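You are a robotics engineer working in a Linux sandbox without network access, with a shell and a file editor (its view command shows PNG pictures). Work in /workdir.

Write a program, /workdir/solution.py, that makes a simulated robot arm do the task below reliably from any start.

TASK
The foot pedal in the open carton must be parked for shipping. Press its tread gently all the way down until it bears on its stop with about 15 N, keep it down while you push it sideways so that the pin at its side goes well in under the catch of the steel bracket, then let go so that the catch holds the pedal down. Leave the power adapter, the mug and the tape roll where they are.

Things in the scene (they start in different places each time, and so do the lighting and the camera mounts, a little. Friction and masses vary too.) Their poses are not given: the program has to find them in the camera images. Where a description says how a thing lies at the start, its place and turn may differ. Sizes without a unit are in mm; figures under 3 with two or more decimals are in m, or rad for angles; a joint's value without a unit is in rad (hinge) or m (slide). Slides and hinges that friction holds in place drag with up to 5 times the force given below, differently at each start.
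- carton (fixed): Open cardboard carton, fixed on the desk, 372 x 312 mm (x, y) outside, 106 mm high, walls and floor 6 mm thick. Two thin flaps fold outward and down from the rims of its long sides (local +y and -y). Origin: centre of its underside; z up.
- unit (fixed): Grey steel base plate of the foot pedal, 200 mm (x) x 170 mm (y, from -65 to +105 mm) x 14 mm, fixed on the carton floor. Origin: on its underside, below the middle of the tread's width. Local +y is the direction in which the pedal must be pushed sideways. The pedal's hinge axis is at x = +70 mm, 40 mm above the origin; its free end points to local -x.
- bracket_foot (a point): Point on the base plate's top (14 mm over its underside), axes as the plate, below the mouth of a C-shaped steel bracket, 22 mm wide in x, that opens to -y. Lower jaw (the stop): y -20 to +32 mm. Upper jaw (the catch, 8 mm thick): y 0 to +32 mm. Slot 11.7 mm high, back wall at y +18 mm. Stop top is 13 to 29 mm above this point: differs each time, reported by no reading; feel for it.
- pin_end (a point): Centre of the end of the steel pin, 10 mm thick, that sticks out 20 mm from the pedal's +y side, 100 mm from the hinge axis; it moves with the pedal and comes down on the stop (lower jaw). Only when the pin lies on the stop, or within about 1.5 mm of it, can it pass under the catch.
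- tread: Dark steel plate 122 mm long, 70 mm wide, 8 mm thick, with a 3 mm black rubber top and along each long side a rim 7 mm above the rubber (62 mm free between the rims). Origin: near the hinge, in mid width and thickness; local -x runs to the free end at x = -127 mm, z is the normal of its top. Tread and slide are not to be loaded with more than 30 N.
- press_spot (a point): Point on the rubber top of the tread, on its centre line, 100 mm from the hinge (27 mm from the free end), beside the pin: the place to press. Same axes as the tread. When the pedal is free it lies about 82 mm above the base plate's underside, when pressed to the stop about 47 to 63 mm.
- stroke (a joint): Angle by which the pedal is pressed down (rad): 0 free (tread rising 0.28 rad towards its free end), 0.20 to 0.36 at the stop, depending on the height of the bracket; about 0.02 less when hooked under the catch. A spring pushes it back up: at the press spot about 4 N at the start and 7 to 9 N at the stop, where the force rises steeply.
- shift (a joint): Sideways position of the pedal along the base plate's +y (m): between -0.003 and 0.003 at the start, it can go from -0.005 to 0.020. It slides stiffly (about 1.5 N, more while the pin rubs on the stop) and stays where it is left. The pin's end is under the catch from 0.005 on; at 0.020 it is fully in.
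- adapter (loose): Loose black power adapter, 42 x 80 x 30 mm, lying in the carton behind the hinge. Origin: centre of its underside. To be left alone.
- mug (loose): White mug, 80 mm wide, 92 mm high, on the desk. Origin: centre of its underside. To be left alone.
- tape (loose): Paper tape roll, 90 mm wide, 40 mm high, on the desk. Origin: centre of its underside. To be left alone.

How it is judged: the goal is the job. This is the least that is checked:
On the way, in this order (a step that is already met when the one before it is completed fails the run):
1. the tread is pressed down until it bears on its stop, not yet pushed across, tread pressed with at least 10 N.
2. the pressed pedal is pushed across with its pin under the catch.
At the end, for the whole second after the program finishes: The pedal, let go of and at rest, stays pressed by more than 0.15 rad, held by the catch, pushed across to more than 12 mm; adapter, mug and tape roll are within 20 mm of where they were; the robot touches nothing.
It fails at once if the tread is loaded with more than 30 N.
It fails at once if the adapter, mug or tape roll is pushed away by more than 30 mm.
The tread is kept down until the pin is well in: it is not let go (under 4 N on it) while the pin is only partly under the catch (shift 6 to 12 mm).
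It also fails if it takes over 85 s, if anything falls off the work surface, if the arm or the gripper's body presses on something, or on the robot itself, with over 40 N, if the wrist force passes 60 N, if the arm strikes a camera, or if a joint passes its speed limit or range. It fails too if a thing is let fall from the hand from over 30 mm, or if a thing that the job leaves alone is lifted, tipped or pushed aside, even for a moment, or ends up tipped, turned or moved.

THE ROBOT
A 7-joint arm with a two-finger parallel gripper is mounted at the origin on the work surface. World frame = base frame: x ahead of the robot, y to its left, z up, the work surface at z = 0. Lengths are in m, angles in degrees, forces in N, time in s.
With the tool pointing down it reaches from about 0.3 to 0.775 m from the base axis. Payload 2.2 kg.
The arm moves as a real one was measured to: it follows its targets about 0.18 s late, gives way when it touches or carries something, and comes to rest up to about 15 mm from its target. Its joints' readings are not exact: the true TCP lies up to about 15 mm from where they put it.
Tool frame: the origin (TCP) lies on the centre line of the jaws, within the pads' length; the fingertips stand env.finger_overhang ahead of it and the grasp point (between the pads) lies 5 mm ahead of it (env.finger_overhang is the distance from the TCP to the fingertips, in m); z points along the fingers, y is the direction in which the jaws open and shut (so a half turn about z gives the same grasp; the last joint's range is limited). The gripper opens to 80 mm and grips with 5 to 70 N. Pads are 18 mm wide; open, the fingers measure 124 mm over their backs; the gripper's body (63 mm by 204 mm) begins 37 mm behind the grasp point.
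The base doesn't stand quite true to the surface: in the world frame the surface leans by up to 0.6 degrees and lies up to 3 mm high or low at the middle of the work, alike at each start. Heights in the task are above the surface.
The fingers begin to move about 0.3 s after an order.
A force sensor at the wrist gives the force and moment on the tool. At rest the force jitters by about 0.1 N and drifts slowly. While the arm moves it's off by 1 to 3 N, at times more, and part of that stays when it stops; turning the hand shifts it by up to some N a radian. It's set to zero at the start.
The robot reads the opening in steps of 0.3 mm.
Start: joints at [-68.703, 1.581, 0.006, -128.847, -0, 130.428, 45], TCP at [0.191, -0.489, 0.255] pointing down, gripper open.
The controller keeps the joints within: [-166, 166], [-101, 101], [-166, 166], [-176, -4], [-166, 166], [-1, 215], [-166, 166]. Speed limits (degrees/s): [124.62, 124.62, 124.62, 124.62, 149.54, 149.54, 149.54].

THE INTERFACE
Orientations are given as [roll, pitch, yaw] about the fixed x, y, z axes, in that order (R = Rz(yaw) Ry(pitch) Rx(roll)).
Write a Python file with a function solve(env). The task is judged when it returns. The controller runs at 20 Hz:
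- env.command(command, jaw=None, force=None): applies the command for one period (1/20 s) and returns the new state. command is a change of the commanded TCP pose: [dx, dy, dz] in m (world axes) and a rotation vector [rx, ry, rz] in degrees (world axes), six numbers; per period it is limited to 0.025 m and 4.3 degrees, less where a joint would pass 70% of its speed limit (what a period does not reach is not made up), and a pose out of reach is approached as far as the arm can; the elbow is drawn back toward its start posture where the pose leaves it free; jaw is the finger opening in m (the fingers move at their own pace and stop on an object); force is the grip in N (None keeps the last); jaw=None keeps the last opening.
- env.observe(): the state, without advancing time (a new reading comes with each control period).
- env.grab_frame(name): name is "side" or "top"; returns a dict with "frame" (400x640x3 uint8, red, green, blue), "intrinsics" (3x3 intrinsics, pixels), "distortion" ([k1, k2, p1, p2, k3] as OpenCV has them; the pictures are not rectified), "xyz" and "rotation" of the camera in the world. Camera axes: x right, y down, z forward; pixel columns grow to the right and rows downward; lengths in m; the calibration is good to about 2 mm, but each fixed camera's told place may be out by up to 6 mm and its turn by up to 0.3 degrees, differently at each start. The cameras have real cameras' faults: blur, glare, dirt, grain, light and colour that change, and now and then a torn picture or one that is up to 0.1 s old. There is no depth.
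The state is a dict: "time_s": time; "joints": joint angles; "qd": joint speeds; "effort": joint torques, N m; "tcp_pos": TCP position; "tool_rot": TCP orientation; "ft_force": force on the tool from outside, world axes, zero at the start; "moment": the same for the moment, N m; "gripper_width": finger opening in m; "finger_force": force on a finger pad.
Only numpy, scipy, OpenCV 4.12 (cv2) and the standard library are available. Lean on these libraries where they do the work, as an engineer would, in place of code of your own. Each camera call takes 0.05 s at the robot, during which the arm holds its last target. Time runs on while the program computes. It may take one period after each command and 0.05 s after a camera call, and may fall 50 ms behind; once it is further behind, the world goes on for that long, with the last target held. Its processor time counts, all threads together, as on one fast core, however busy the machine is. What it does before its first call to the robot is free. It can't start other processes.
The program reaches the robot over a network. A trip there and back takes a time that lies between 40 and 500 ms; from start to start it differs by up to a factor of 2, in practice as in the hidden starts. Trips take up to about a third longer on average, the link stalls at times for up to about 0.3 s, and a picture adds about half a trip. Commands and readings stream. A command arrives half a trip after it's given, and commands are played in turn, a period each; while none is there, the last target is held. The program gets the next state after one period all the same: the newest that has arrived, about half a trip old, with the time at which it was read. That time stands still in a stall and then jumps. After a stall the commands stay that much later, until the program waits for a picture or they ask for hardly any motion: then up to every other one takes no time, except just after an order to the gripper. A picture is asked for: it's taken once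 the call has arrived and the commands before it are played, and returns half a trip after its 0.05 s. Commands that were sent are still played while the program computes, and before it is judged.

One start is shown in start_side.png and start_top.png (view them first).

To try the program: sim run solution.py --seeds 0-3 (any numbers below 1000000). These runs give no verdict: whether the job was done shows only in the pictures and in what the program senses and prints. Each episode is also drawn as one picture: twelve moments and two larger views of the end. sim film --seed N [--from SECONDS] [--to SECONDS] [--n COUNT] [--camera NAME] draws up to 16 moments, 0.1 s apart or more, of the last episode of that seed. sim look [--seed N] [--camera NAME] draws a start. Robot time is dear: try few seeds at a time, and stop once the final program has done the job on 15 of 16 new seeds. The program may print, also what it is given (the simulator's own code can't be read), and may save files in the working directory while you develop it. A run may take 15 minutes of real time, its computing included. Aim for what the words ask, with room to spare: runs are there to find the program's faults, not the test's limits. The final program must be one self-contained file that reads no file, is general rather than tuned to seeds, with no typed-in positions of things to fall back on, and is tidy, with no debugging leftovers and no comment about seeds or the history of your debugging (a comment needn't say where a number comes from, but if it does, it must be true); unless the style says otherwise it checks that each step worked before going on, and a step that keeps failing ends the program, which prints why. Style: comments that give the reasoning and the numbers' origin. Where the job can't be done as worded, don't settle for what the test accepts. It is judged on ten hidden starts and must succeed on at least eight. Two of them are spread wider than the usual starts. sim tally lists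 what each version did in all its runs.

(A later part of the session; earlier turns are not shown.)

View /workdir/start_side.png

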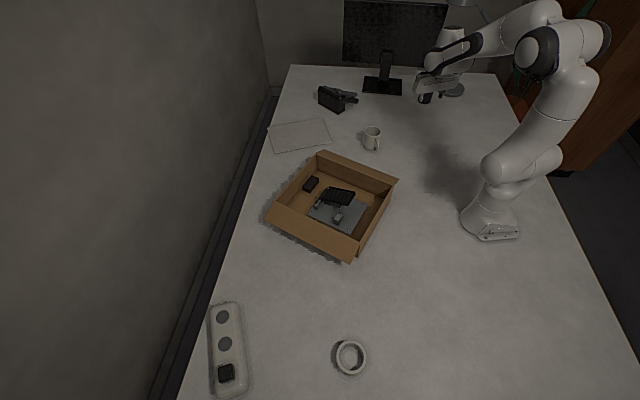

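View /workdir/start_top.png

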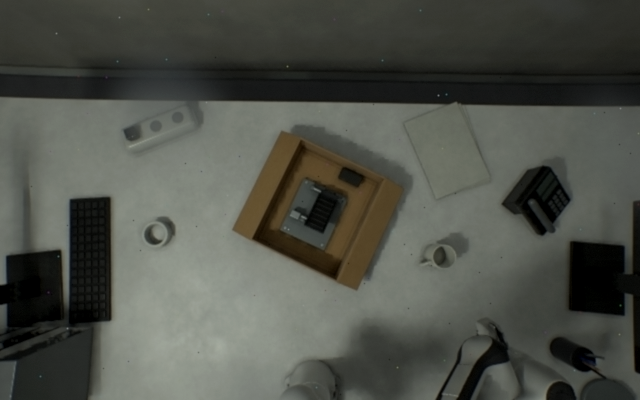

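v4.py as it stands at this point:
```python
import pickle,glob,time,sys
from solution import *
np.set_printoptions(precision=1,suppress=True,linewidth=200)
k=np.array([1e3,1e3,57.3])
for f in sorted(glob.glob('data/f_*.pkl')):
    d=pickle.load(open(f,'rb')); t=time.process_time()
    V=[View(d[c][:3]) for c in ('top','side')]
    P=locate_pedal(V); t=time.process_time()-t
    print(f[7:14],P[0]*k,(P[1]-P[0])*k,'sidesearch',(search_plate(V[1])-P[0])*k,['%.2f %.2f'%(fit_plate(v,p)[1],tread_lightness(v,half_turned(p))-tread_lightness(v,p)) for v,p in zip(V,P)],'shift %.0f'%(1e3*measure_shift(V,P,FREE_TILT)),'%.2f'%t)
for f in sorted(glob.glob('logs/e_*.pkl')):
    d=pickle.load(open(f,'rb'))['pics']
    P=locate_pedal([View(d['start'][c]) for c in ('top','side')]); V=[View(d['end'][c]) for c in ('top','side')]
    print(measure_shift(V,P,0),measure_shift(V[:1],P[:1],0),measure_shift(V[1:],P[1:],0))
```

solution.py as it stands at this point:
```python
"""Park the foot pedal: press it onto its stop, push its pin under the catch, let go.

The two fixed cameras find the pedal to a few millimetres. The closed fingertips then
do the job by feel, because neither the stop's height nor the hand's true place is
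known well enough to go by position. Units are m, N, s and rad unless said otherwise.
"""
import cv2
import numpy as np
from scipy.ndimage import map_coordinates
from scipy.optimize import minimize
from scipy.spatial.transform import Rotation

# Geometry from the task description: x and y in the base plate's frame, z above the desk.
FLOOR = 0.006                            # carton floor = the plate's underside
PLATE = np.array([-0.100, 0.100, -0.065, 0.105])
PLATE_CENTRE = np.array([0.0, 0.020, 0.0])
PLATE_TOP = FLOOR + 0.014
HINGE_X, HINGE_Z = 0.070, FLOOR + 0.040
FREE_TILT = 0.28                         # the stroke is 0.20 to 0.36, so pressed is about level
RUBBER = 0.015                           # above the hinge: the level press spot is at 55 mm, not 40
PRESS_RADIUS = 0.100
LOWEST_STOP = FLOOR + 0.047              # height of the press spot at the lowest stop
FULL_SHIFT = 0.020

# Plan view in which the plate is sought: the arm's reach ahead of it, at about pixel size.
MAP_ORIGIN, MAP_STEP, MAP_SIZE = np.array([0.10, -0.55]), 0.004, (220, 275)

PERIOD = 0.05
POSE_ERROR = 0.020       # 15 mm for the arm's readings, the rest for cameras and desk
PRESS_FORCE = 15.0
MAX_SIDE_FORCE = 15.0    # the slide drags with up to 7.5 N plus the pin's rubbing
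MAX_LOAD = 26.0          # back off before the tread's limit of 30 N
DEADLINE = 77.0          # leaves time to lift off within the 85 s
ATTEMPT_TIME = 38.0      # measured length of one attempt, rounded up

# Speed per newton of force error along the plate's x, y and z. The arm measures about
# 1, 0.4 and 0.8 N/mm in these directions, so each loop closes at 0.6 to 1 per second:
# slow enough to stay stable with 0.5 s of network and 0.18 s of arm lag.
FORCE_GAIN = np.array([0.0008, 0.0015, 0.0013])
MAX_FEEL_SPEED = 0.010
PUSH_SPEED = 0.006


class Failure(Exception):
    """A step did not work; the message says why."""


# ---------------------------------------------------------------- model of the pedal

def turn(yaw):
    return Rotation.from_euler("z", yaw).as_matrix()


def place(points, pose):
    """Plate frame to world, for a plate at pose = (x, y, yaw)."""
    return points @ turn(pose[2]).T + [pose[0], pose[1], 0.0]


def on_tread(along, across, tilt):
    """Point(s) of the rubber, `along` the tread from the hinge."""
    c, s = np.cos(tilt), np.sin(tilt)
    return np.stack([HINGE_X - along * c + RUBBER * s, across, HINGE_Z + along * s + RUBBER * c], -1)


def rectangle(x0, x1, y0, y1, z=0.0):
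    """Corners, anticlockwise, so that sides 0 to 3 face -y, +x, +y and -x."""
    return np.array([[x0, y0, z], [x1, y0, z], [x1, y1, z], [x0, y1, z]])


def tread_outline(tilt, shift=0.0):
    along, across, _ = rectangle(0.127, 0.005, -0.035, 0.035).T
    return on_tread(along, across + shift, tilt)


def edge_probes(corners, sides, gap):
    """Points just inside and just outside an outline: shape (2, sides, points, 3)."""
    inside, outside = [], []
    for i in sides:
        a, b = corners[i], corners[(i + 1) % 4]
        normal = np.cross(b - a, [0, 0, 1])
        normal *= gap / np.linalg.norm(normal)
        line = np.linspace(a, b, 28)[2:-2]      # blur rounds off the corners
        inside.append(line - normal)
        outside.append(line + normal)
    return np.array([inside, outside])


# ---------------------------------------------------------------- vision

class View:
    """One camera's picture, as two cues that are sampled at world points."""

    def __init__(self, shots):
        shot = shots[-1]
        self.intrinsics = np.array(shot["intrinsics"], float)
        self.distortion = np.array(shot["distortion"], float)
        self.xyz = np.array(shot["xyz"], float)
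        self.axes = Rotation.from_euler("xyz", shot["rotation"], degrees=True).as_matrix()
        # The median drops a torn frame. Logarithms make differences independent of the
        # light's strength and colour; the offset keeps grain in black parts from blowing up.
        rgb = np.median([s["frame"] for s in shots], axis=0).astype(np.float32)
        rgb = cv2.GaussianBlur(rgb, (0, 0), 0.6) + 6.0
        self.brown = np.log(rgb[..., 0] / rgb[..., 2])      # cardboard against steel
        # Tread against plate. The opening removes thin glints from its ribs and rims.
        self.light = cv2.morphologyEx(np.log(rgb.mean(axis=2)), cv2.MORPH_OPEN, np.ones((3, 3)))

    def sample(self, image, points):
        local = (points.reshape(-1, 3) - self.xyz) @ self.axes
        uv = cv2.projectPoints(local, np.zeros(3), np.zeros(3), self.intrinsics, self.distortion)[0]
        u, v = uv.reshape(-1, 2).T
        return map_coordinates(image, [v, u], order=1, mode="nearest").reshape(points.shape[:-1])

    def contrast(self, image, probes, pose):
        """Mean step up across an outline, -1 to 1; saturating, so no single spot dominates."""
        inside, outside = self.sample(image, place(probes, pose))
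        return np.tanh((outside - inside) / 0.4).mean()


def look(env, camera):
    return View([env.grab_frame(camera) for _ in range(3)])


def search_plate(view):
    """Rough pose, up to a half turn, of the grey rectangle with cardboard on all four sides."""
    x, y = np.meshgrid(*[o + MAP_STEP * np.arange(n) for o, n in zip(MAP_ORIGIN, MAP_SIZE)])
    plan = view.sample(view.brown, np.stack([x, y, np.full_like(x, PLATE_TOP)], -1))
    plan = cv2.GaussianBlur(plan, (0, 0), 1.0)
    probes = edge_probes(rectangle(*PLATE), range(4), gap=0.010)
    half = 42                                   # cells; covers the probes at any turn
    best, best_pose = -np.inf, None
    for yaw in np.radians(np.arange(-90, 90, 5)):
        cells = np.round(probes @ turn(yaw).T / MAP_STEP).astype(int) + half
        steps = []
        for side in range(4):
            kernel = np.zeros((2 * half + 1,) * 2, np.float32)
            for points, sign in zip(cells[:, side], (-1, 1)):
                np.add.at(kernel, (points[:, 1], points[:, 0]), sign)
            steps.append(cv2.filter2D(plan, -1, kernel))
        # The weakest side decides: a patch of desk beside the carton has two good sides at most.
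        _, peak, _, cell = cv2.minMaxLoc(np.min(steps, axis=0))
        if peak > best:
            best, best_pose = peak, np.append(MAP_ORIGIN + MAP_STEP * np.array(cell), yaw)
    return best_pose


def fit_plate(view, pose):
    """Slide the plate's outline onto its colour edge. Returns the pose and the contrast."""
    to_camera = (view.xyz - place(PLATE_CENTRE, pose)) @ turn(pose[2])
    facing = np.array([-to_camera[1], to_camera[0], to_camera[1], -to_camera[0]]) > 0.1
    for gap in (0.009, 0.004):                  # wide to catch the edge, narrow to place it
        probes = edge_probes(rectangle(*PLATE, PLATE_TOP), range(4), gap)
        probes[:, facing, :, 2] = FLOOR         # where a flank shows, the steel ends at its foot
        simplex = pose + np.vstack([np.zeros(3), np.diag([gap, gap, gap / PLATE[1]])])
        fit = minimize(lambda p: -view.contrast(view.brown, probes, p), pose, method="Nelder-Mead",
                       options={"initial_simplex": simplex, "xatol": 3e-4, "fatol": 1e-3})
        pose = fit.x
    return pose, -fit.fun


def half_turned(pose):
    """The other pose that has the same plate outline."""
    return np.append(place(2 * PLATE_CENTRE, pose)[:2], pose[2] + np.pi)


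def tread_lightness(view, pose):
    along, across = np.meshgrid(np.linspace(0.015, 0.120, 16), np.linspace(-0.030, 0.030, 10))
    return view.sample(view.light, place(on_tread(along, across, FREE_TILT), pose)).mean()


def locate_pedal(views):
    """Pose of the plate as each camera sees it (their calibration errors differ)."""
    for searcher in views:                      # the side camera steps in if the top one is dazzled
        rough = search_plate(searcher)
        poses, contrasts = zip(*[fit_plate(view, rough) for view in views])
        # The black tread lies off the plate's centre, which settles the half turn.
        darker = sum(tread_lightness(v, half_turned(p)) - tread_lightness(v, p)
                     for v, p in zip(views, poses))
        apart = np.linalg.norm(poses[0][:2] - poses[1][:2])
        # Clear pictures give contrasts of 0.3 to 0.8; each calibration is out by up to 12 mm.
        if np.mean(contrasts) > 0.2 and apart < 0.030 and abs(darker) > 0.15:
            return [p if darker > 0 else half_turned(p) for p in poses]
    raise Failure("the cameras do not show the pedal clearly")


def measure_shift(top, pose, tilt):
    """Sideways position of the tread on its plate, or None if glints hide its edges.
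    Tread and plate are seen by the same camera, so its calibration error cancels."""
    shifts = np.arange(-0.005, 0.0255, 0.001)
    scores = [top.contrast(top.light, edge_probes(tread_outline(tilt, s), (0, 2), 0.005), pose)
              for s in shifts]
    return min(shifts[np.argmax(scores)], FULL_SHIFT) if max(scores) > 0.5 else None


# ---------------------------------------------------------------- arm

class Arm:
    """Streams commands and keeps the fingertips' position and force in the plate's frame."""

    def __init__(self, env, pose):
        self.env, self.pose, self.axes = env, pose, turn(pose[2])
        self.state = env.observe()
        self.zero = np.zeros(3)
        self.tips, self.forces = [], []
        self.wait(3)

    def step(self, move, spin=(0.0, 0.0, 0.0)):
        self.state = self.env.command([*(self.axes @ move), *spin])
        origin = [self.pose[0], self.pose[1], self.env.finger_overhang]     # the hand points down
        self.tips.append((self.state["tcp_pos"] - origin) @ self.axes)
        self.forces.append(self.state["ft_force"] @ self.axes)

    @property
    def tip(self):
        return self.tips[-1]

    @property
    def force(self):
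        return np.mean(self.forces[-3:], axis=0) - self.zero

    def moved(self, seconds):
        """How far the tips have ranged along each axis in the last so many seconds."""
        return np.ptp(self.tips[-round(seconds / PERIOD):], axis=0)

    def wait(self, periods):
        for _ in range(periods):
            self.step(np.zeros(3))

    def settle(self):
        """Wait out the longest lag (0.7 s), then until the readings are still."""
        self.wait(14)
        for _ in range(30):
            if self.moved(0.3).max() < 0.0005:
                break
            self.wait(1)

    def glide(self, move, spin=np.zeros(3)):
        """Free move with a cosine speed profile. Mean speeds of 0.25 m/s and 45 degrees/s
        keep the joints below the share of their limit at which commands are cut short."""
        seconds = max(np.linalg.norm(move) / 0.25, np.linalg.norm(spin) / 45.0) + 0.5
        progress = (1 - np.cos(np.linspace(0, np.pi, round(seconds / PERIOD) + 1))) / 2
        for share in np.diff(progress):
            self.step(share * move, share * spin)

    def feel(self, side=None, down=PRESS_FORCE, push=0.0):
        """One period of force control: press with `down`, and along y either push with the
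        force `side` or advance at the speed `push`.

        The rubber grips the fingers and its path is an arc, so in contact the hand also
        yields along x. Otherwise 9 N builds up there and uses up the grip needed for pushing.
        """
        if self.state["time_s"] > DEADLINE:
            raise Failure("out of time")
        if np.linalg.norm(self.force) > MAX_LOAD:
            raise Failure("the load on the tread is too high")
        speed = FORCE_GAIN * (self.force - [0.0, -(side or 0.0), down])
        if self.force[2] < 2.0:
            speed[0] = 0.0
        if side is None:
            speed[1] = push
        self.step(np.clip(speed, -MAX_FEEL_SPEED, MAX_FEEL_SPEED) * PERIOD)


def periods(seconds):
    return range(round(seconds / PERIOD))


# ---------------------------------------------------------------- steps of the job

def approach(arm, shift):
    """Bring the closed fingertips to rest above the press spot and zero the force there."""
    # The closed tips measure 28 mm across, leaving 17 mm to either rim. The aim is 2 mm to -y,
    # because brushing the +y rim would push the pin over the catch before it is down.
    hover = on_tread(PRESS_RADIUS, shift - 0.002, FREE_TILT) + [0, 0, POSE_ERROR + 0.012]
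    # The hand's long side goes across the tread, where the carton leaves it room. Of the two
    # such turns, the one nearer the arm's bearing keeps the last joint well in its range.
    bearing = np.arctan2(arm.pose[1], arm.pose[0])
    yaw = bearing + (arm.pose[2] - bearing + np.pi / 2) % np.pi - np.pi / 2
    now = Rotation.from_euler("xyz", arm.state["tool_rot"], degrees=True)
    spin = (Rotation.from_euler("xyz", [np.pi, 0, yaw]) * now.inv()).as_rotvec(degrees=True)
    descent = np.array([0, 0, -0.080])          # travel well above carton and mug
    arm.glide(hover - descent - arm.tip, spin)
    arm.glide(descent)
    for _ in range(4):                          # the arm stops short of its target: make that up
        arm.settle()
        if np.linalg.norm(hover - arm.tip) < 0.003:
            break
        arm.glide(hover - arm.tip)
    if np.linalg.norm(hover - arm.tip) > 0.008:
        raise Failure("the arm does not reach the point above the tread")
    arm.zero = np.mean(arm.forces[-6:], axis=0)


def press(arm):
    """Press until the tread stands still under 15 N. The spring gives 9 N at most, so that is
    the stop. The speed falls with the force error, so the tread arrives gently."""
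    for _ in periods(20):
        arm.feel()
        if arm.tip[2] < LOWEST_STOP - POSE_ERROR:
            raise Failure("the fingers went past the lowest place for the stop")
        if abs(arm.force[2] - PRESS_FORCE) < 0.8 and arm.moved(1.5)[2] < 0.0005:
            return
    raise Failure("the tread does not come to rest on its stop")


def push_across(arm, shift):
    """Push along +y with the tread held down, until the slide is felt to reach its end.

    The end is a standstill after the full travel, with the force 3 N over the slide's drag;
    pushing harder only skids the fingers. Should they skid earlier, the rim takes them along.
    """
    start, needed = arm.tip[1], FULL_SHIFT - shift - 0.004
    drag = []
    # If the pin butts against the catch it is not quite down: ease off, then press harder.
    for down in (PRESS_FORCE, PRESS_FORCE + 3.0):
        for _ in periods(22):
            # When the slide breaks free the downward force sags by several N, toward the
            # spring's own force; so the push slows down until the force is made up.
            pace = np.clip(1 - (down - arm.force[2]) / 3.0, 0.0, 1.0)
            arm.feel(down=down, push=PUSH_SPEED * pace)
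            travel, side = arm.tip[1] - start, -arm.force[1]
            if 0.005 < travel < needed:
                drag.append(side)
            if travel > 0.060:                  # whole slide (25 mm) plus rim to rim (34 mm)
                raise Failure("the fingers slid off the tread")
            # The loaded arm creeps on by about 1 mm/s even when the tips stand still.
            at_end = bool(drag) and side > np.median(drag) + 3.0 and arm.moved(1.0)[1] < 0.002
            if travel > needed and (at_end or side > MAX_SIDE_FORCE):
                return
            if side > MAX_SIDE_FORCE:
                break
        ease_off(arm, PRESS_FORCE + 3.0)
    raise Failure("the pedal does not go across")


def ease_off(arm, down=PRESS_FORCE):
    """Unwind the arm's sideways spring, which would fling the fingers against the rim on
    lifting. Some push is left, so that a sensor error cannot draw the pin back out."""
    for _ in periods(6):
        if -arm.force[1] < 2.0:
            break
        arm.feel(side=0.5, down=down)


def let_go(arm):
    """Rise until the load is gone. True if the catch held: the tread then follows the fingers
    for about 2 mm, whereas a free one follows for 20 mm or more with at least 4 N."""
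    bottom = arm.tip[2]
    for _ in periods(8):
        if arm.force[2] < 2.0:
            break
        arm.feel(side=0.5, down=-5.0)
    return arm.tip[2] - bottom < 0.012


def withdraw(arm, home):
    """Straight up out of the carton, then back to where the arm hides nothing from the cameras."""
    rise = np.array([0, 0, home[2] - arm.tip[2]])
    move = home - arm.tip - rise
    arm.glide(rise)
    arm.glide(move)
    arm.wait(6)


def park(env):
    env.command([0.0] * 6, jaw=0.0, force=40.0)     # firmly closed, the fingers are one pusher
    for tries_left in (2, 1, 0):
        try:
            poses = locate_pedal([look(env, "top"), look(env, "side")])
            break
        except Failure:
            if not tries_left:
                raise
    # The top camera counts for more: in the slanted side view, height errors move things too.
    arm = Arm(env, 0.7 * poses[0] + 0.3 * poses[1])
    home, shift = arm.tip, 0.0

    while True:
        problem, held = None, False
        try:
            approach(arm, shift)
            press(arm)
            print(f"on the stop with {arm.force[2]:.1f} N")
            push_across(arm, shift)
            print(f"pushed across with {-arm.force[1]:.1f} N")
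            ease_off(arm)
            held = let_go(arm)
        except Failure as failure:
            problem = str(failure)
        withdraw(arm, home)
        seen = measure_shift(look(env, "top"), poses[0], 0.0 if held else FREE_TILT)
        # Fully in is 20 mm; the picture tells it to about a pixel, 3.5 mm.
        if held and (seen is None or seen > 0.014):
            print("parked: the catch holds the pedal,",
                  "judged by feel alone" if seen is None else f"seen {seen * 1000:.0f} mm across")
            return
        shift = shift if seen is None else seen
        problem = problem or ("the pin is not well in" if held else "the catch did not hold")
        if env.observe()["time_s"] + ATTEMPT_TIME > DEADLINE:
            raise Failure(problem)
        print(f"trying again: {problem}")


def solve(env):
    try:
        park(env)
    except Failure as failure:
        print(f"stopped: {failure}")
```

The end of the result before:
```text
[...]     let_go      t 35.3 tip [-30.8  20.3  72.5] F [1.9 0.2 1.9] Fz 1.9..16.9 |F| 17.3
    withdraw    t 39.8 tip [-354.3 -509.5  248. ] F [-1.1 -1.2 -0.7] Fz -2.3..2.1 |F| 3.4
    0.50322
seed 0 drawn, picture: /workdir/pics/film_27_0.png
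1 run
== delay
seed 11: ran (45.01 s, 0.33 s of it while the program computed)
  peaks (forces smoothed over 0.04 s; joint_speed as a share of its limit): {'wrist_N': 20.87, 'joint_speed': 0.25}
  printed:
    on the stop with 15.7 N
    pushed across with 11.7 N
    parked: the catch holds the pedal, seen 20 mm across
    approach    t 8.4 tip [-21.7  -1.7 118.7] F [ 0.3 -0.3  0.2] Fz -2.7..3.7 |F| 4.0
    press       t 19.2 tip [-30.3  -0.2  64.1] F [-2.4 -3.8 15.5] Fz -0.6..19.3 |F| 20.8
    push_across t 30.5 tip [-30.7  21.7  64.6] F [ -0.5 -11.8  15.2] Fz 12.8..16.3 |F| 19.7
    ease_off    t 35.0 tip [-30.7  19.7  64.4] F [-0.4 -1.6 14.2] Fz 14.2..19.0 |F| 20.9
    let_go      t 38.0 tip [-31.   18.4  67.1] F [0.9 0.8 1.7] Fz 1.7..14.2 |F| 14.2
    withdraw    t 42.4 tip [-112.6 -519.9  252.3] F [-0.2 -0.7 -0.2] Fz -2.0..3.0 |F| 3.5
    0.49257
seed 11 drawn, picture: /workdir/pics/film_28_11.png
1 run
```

```bash
cd /workdir; python3 - <<'E'
s=open('solution.py').read()
a=s.index("    for searcher in views:"); b=s.index('    raise Failure("the cameras')
s=s[:a]+'''    for lead, searcher in enumerate(views):     # the side camera steps in if the top one is dazzled
        rough = search_plate(searcher)
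        poses, contrasts = zip(*[fit_plate(view, rough) for view in views])
        # Each calibration is out by up to 12 mm. Further apart, the other view is likely blocked.
        if np.linalg.norm(poses[0][:2] - poses[1][:2]) > 0.024:
            poses = [poses[lead]] * 2
        # The black tread lies off the plate's centre, which settles the half turn.
        darker = sum(tread_lightness(v, half_turned(p)) - tread_lightness(v, p)
                     for v, p in zip(views, poses))
        # Measured on the pedal, glare included: contrast 0.3 to 0.8, darker by 0.4 or more.
        if contrasts[lead] > 0.25 and abs(darker) > 0.15:
            return [p if darker > 0 else half_turned(p) for p in poses]
'''+s[b:]
s=s.replace("ATTEMPT_TIME = 38.0      # measured length of one attempt, rounded up","ATTEMPT_TIME = 34.0      # from setting off to letting go, as measured")
s=s.replace('''    drag = []
''','''    drag, least_down = [], np.inf
''').replace('''            if 0.005 < travel < needed:''','''            least_down = min(least_down, arm.force[2])
            if 0.005 < travel < needed:''').replace('''side > MAX_SIDE_FORCE):
                return
''','''side > MAX_SIDE_FORCE):
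                print(f"pushed {travel * 1000:.0f} mm across, ending with {side:.1f} N, "
                      f"held down with at least {least_down:.1f} N")
                return
''').replace('''            print(f"on the stop with {arm.force[2]:.1f} N")
''','').replace('''            print(f"pushed across with {-arm.force[1]:.1f} N")
''','').replace('''arm.moved(1.5)[2] < 0.0005:
''','''arm.moved(1.5)[2] < 0.0005:
            print(f"on the stop with {arm.force[2]:.1f} N")
''')
open('solution.py','w').write(s)
E
sed -i "s/,'shift %.0f'%(1e3\*measure_shift(V,P,FREE_TILT))//; /logs.e_/,\$d" v4.py; python3 v4.py | cut -c1-60; sim run solution.py --seeds 100-107
```

```text
0.48249 [595.8  75.   -9. ] [2.6 1.3 0.1] sidesearch [-3.8  
0.48564 [487.3 177.3  32.4] [ 6.1 -7.9  1.2] sidesearch [ 8.
0.48669 [555.9 -75.4 -28.9] [ 3.3 -0.9 -0.3] sidesearch [ 0.
0.49257 [597.9 -82.2 -35.7] [12.8 -7.3  0.9] sidesearch [ 6.
0.49563 [453.8  48.9 -17.3] [ 1.3 -2.   1. ] sidesearch [ 2.
0.49599 [639.3 -62.7  30.6] [ 0.9 -3.5 -1.1] sidesearch [4.7
0.49706 [ 450.3 -129.8  -49.4] [1.9 2.5 0.8] sidesearch [ 1.
0.50322 [628.2 -17.5  -7.3] [-8.2 -4.3 -1. ] sidesearch [-16
0.51008 [444.9 -43.5  -6.3] [-1.4 -4.8 -0.9] sidesearch [-12
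0.51761 [590.   57.4  15. ] [-1.4 -7.4 -0.3] sidesearch [10.
0.52242 [552.4 -28.5 -24.6] [-2.3  4.5 -0.5] sidesearch [-4.
0.52278 [487.3 -65.1  -5.7] [ 2.2 -3.7 -0.7] sidesearch [ 4.
seed 100: ran (39.43 s, 0.33 s of it while the program computed)
  peaks (forces smoothed over 0.04 s; joint_speed as a share of its limit): {'wrist_N': 19.7, 'joint_speed': 0.25}
  printed:
    on the stop with 15.4 N
    pushed 22 mm across, ending with 11.0 N, held down with at least 11.9 N
    parked: the catch holds the pedal, seen 20 mm across
seed 101: ran (42.16 s, 0.27 s of it while the program computed)
  peaks (forces smoothed over 0.04 s; joint_speed as a share of its limit): {'wrist_N': 18.3, 'joint_speed': 0.26}
  printed:
    on the stop with 15.7 N
    pushed 23 mm across, ending with 9.7 N, held down with at least 14.0 N
    parked: the catch holds the pedal, seen 20 mm across
seed 102: ran (38.76 s, 0.33 s of it while the program computed)
  peaks (forces smoothed over 0.04 s; joint_speed as a share of its limit): {'wrist_N': 19.06, 'joint_speed': 0.27}
  printed:
    on the stop with 15.7 N
    pushed 22 mm across, ending with 8.0 N, held down with at least 11.9 N
    parked: the catch holds the pedal, seen 20 mm across
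seed 103: ran (40.11 s, 0.55 s of it while the program computed)
  peaks (forces smoothed over 0.04 s; joint_speed as a share of its limit): {'wrist_N': 19.93, 'joint_speed': 0.28}
  printed:
    on the stop with 15.7 N
    pushed 25 mm across, ending with 11.1 N, held down with at least 14.0 N
    parked: the catch holds the pedal, seen 19 mm across
seed 104: ran (41.06 s, 0.4 s of it while the program computed)
  peaks (forces smoothed over 0.04 s; joint_speed as a share of its limit): {'wrist_N': 19.27, 'joint_speed': 0.25}
  printed:
    on the stop with 15.6 N
    pushed 22 mm across, ending with 9.5 N, held down with at least 11.3 N
    parked: the catch holds the pedal, seen 20 mm across
seed 105: ran (42.09 s, 0.51 s of it while the program computed)
  peaks (forces smoothed over 0.04 s; joint_speed as a share of its limit): {'wrist_N': 19.31, 'joint_speed': 0.28}
  printed:
    on the stop with 15.7 N
    pushed 24 mm across, ending with 10.3 N, held down with at least 9.5 N
    parked: the catch holds the pedal, seen 20 mm across
seed 106: ran (41.21 s, 0.47 s of it while the program computed)
  peaks (forces smoothed over 0.04 s; joint_speed as a share of its limit): {'wrist_N': 19.3, 'joint_speed': 0.26}
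  printed:
    on the stop with 15.7 N
    pushed 26 mm across, ending with 10.1 N, held down with at least 12.3 N
    parked: the catch holds the pedal, seen 20 mm across
seed 107: ran (35.06 s, 0.49 s of it while the program computed)
  peaks (forces smoothed over 0.04 s; joint_speed as a share of its limit): {'wrist_N': 18.52, 'joint_speed': 0.28}
  printed:
    on the stop with 15.8 N
    pushed 20 mm across, ending with 8.1 N, held down with at least 14.2 N
    parked: the catch holds the pedal, seen 20 mm across
seed 100 drawn, picture: /workdir/pics/film_36_100.png
seed 101 drawn, picture: /workdir/pics/film_36_101.png
seed 102 drawn, picture: /workdir/pics/film_36_102.png
seed 103 drawn, picture: /workdir/pics/film_36_103.png
seed 104 drawn, picture: /workdir/pics/film_36_104.png
seed 105 drawn, picture: /workdir/pics/film_36_105.png
seed 106 drawn, picture: /workdir/pics/film_36_106.png
seed 107 drawn, picture: /workdir/pics/film_36_107.png
8 run
```

```bash
cd /workdir; sim run solution.py --seeds 108-115 | grep -v -e drawn -e printed; sim tally | tail -8; python3 - <<'E'
import cv2,glob,numpy as np
T=[]
for s in range(100,116):
    im=cv2.imread(glob.glob('pics/film_*_%d.png'%s)[0])
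    t=im[770:1050,120:480]; t=np.clip(t/np.percentile(t,95),0,1)**.7*255
    T.append(cv2.resize(t.astype(np.uint8),(495,385),interpolation=cv2.INTER_CUBIC))
cv2.imwrite('ends.png',np.vstack([np.hstack(T[i:i+4]) for i in range(0,16,4)]))
E
```

View /workdir/ends.png

```text
seed 108: ran (39.54 s, 0.39 s of it while the program computed)
  peaks (forces smoothed over 0.04 s; joint_speed as a share of its limit): {'wrist_N': 18.46, 'joint_speed': 0.25}
    on the stop with 15.8 N
    pushed 22 mm across, ending with 9.8 N, held down with at least 14.2 N
    parked: the catch holds the pedal, seen 20 mm across
seed 109: ran (41.65 s, 0.37 s of it while the program computed)
  peaks (forces smoothed over 0.04 s; joint_speed as a share of its limit): {'wrist_N': 17.83, 'joint_speed': 0.27}
    on the stop with 15.7 N
    pushed 24 mm across, ending with 6.7 N, held down with at least 11.9 N
    parked: the catch holds the pedal, seen 20 mm across
seed 110: ran (36.17 s, 0.41 s of it while the program computed)
  peaks (forces smoothed over 0.04 s; joint_speed as a share of its limit): {'wrist_N': 18.31, 'joint_speed': 0.25}
    on the stop with 15.7 N
    pushed 22 mm across, ending with 7.0 N, held down with at least 14.2 N
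    parked: the catch holds the pedal, seen 19 mm across
seed 111: ran (36.7 s, 0.36 s of it while the program computed)
  peaks (forces smoothed over 0.04 s; joint_speed as a share of its limit): {'wrist_N': 19.08, 'joint_speed': 0.27}
    on the stop with 15.6 N
    pushed 21 mm across, ending with 7.5 N, held down with at least 14.2 N
    parked: the catch holds the pedal, seen 19 mm across
seed 112: ran (40.38 s, 0.42 s of it while the program computed)
  peaks (forces smoothed over 0.04 s; joint_speed as a share of its limit): {'wrist_N': 19.77, 'joint_speed': 0.29}
    on the stop with 15.8 N
    pushed 24 mm across, ending with 9.3 N, held down with at least 9.2 N
    parked: the catch holds the pedal, seen 20 mm across
seed 113: ran (38.61 s, 0.27 s of it while the program computed)
  peaks (forces smoothed over 0.04 s; joint_speed as a share of its limit): {'wrist_N': 18.71, 'joint_speed': 0.27}
    on the stop with 15.7 N
    pushed 26 mm across, ending with 9.4 N, held down with at least 14.1 N
    parked: the catch holds the pedal, seen 20 mm across
seed 114: ran (38.38 s, 0.36 s of it while the program computed)
  peaks (forces smoothed over 0.04 s; joint_speed as a share of its limit): {'wrist_N': 19.35, 'joint_speed': 0.28}
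    on the stop with 14.9 N
    pushed 25 mm across, ending with 8.5 N, held down with at least 14.1 N
    parked: the catch holds the pedal, seen 20 mm across
seed 115: ran (39.04 s, 0.91 s of it while the program computed)
  peaks (forces smoothed over 0.04 s; joint_speed as a share of its limit): {'wrist_N': 19.46, 'joint_speed': 0.32}
    on the stop with 15.8 N
    pushed 27 mm across, ending with 11.5 N, held down with at least 14.4 N
    parked: the catch holds the pedal, seen 20 mm across
8 run
version 5, dbg.py: 4 runs, on seeds 1,3,7,11; peak wrist force 21 N, highest fall 0 mm, largest shift of a thing to be left alone 0 mm
version 6, d0.py: 1 runs, on seeds 7; peak wrist force 20 N, highest fall 0 mm, largest shift of a thing to be left alone 0 mm
version 7, d1.py: 1 runs, on seeds 0; peak wrist force 18 N, highest fall 0 mm, largest shift of a thing to be left alone 0 mm
version 8, d2.py: 1 runs, on seeds 0; peak wrist force 18 N, highest fall 0 mm, largest shift of a thing to be left alone 0 mm
version 9, d3.py: 1 runs, on seeds 0; peak wrist force 17 N, highest fall 0 mm, largest shift of a thing to be left alone 0 mm
version 10, d4.py: 1 runs, on seeds 0; peak wrist force 18 N, highest fall 0 mm, largest shift of a thing to be left alone 0 mm
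version 11, d5.py: 1 runs, on seeds 11; peak wrist force 21 N, highest fall 0 mm, largest shift of a thing to be left alone 0 mm
version 12, solution.py as it stands: 16 runs, on seeds 100-115; peak wrist force 20 N, highest fall 0 mm, largest shift of a thing to be left alone 0 mm
```

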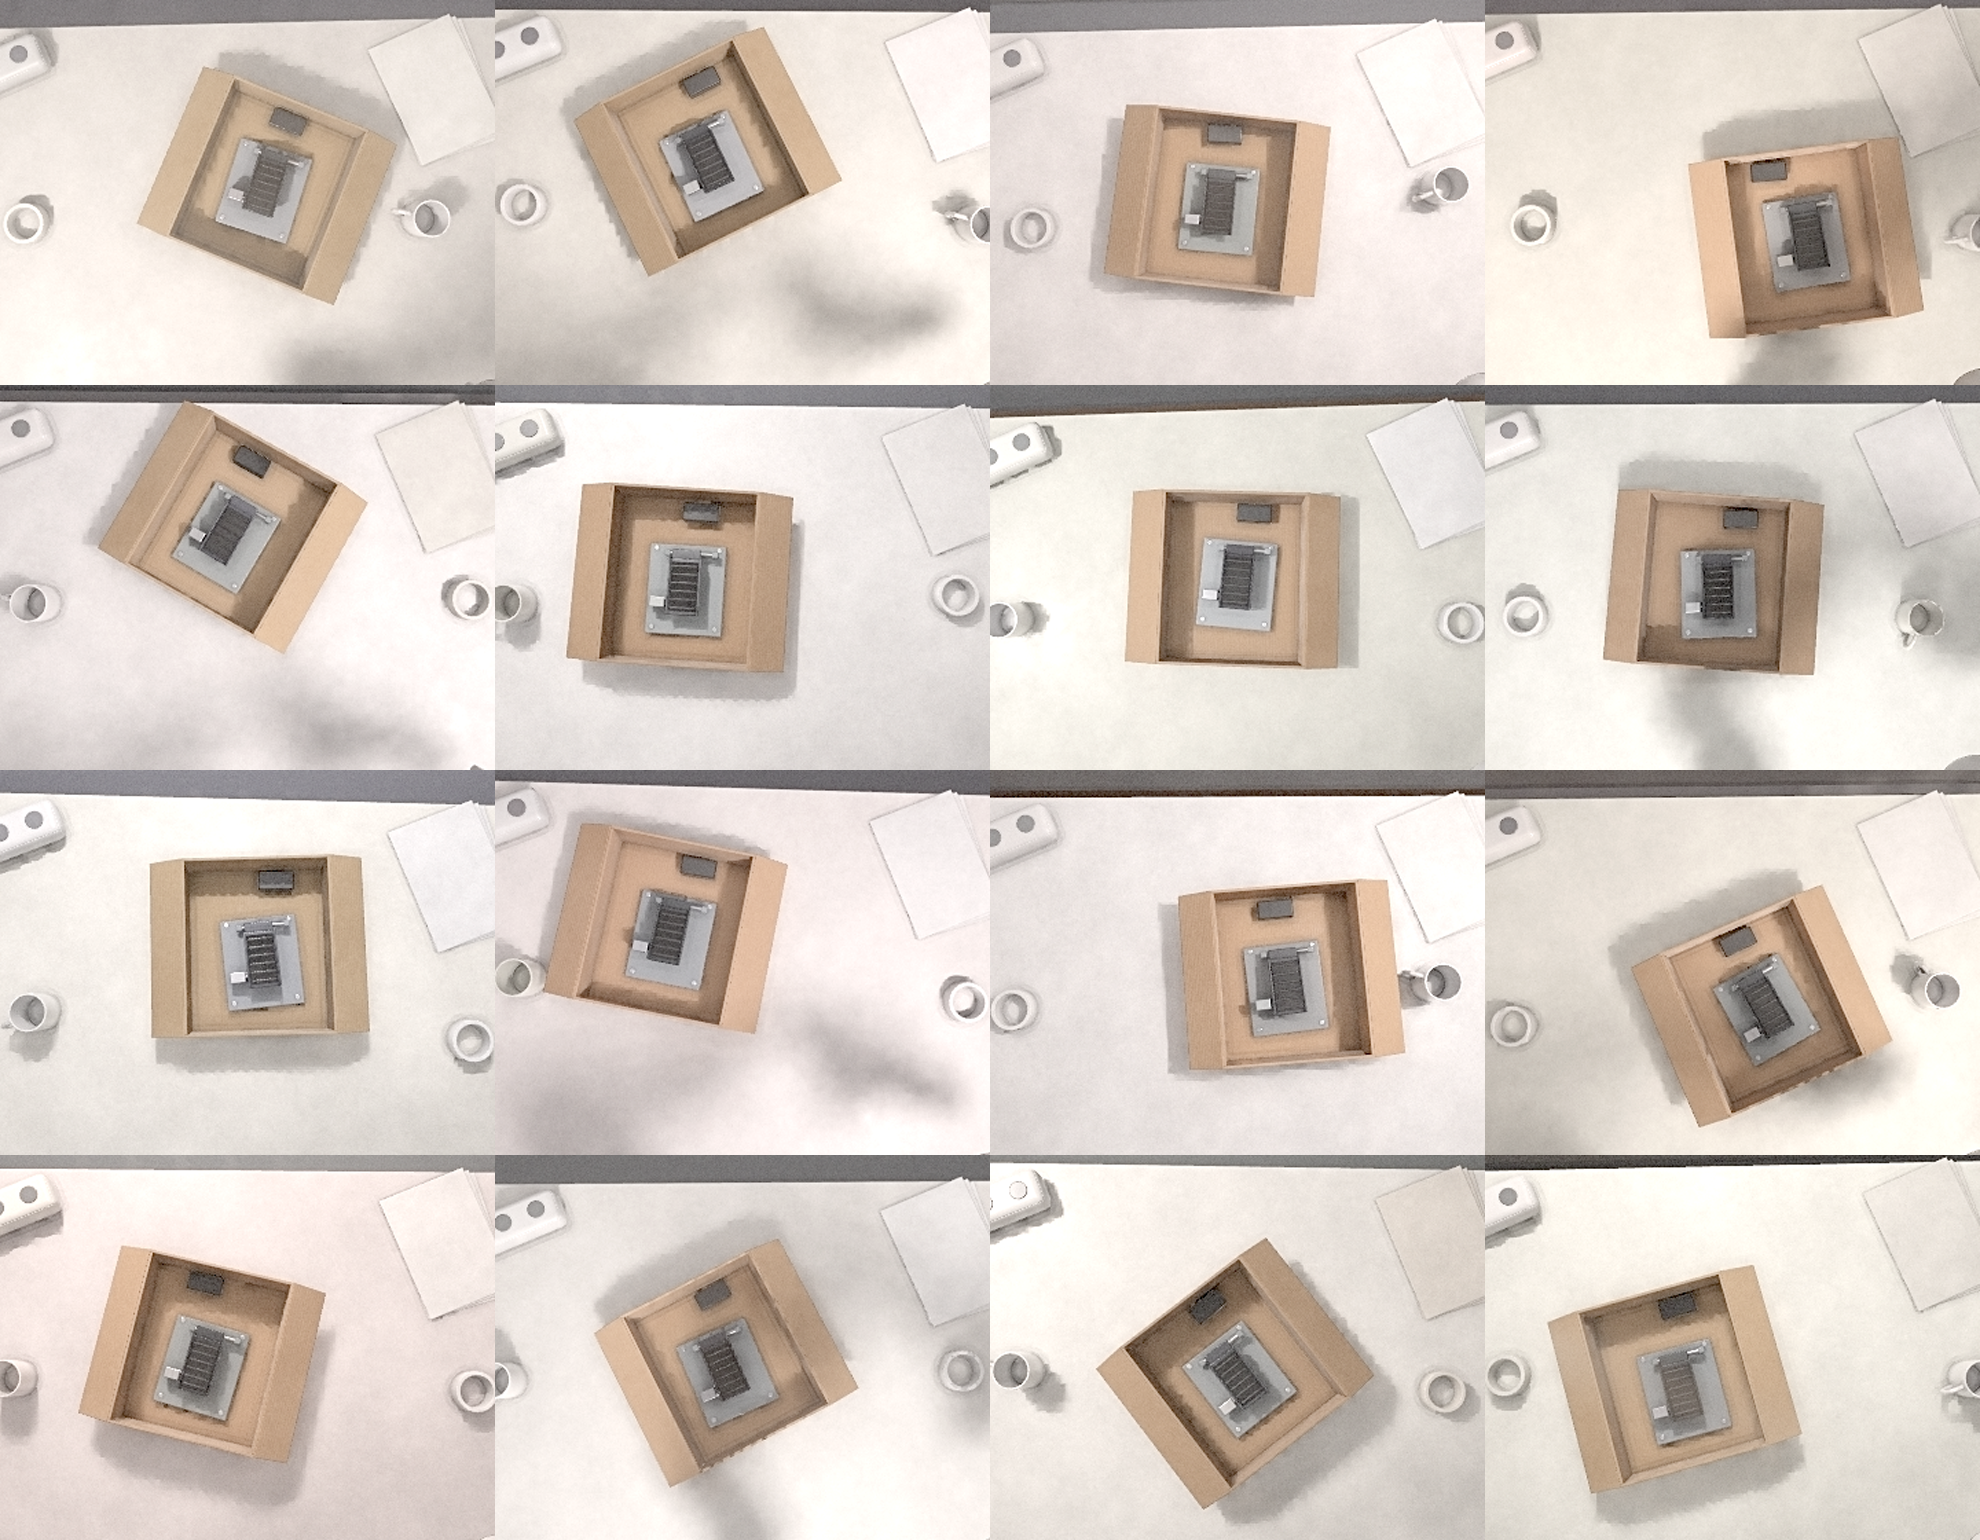

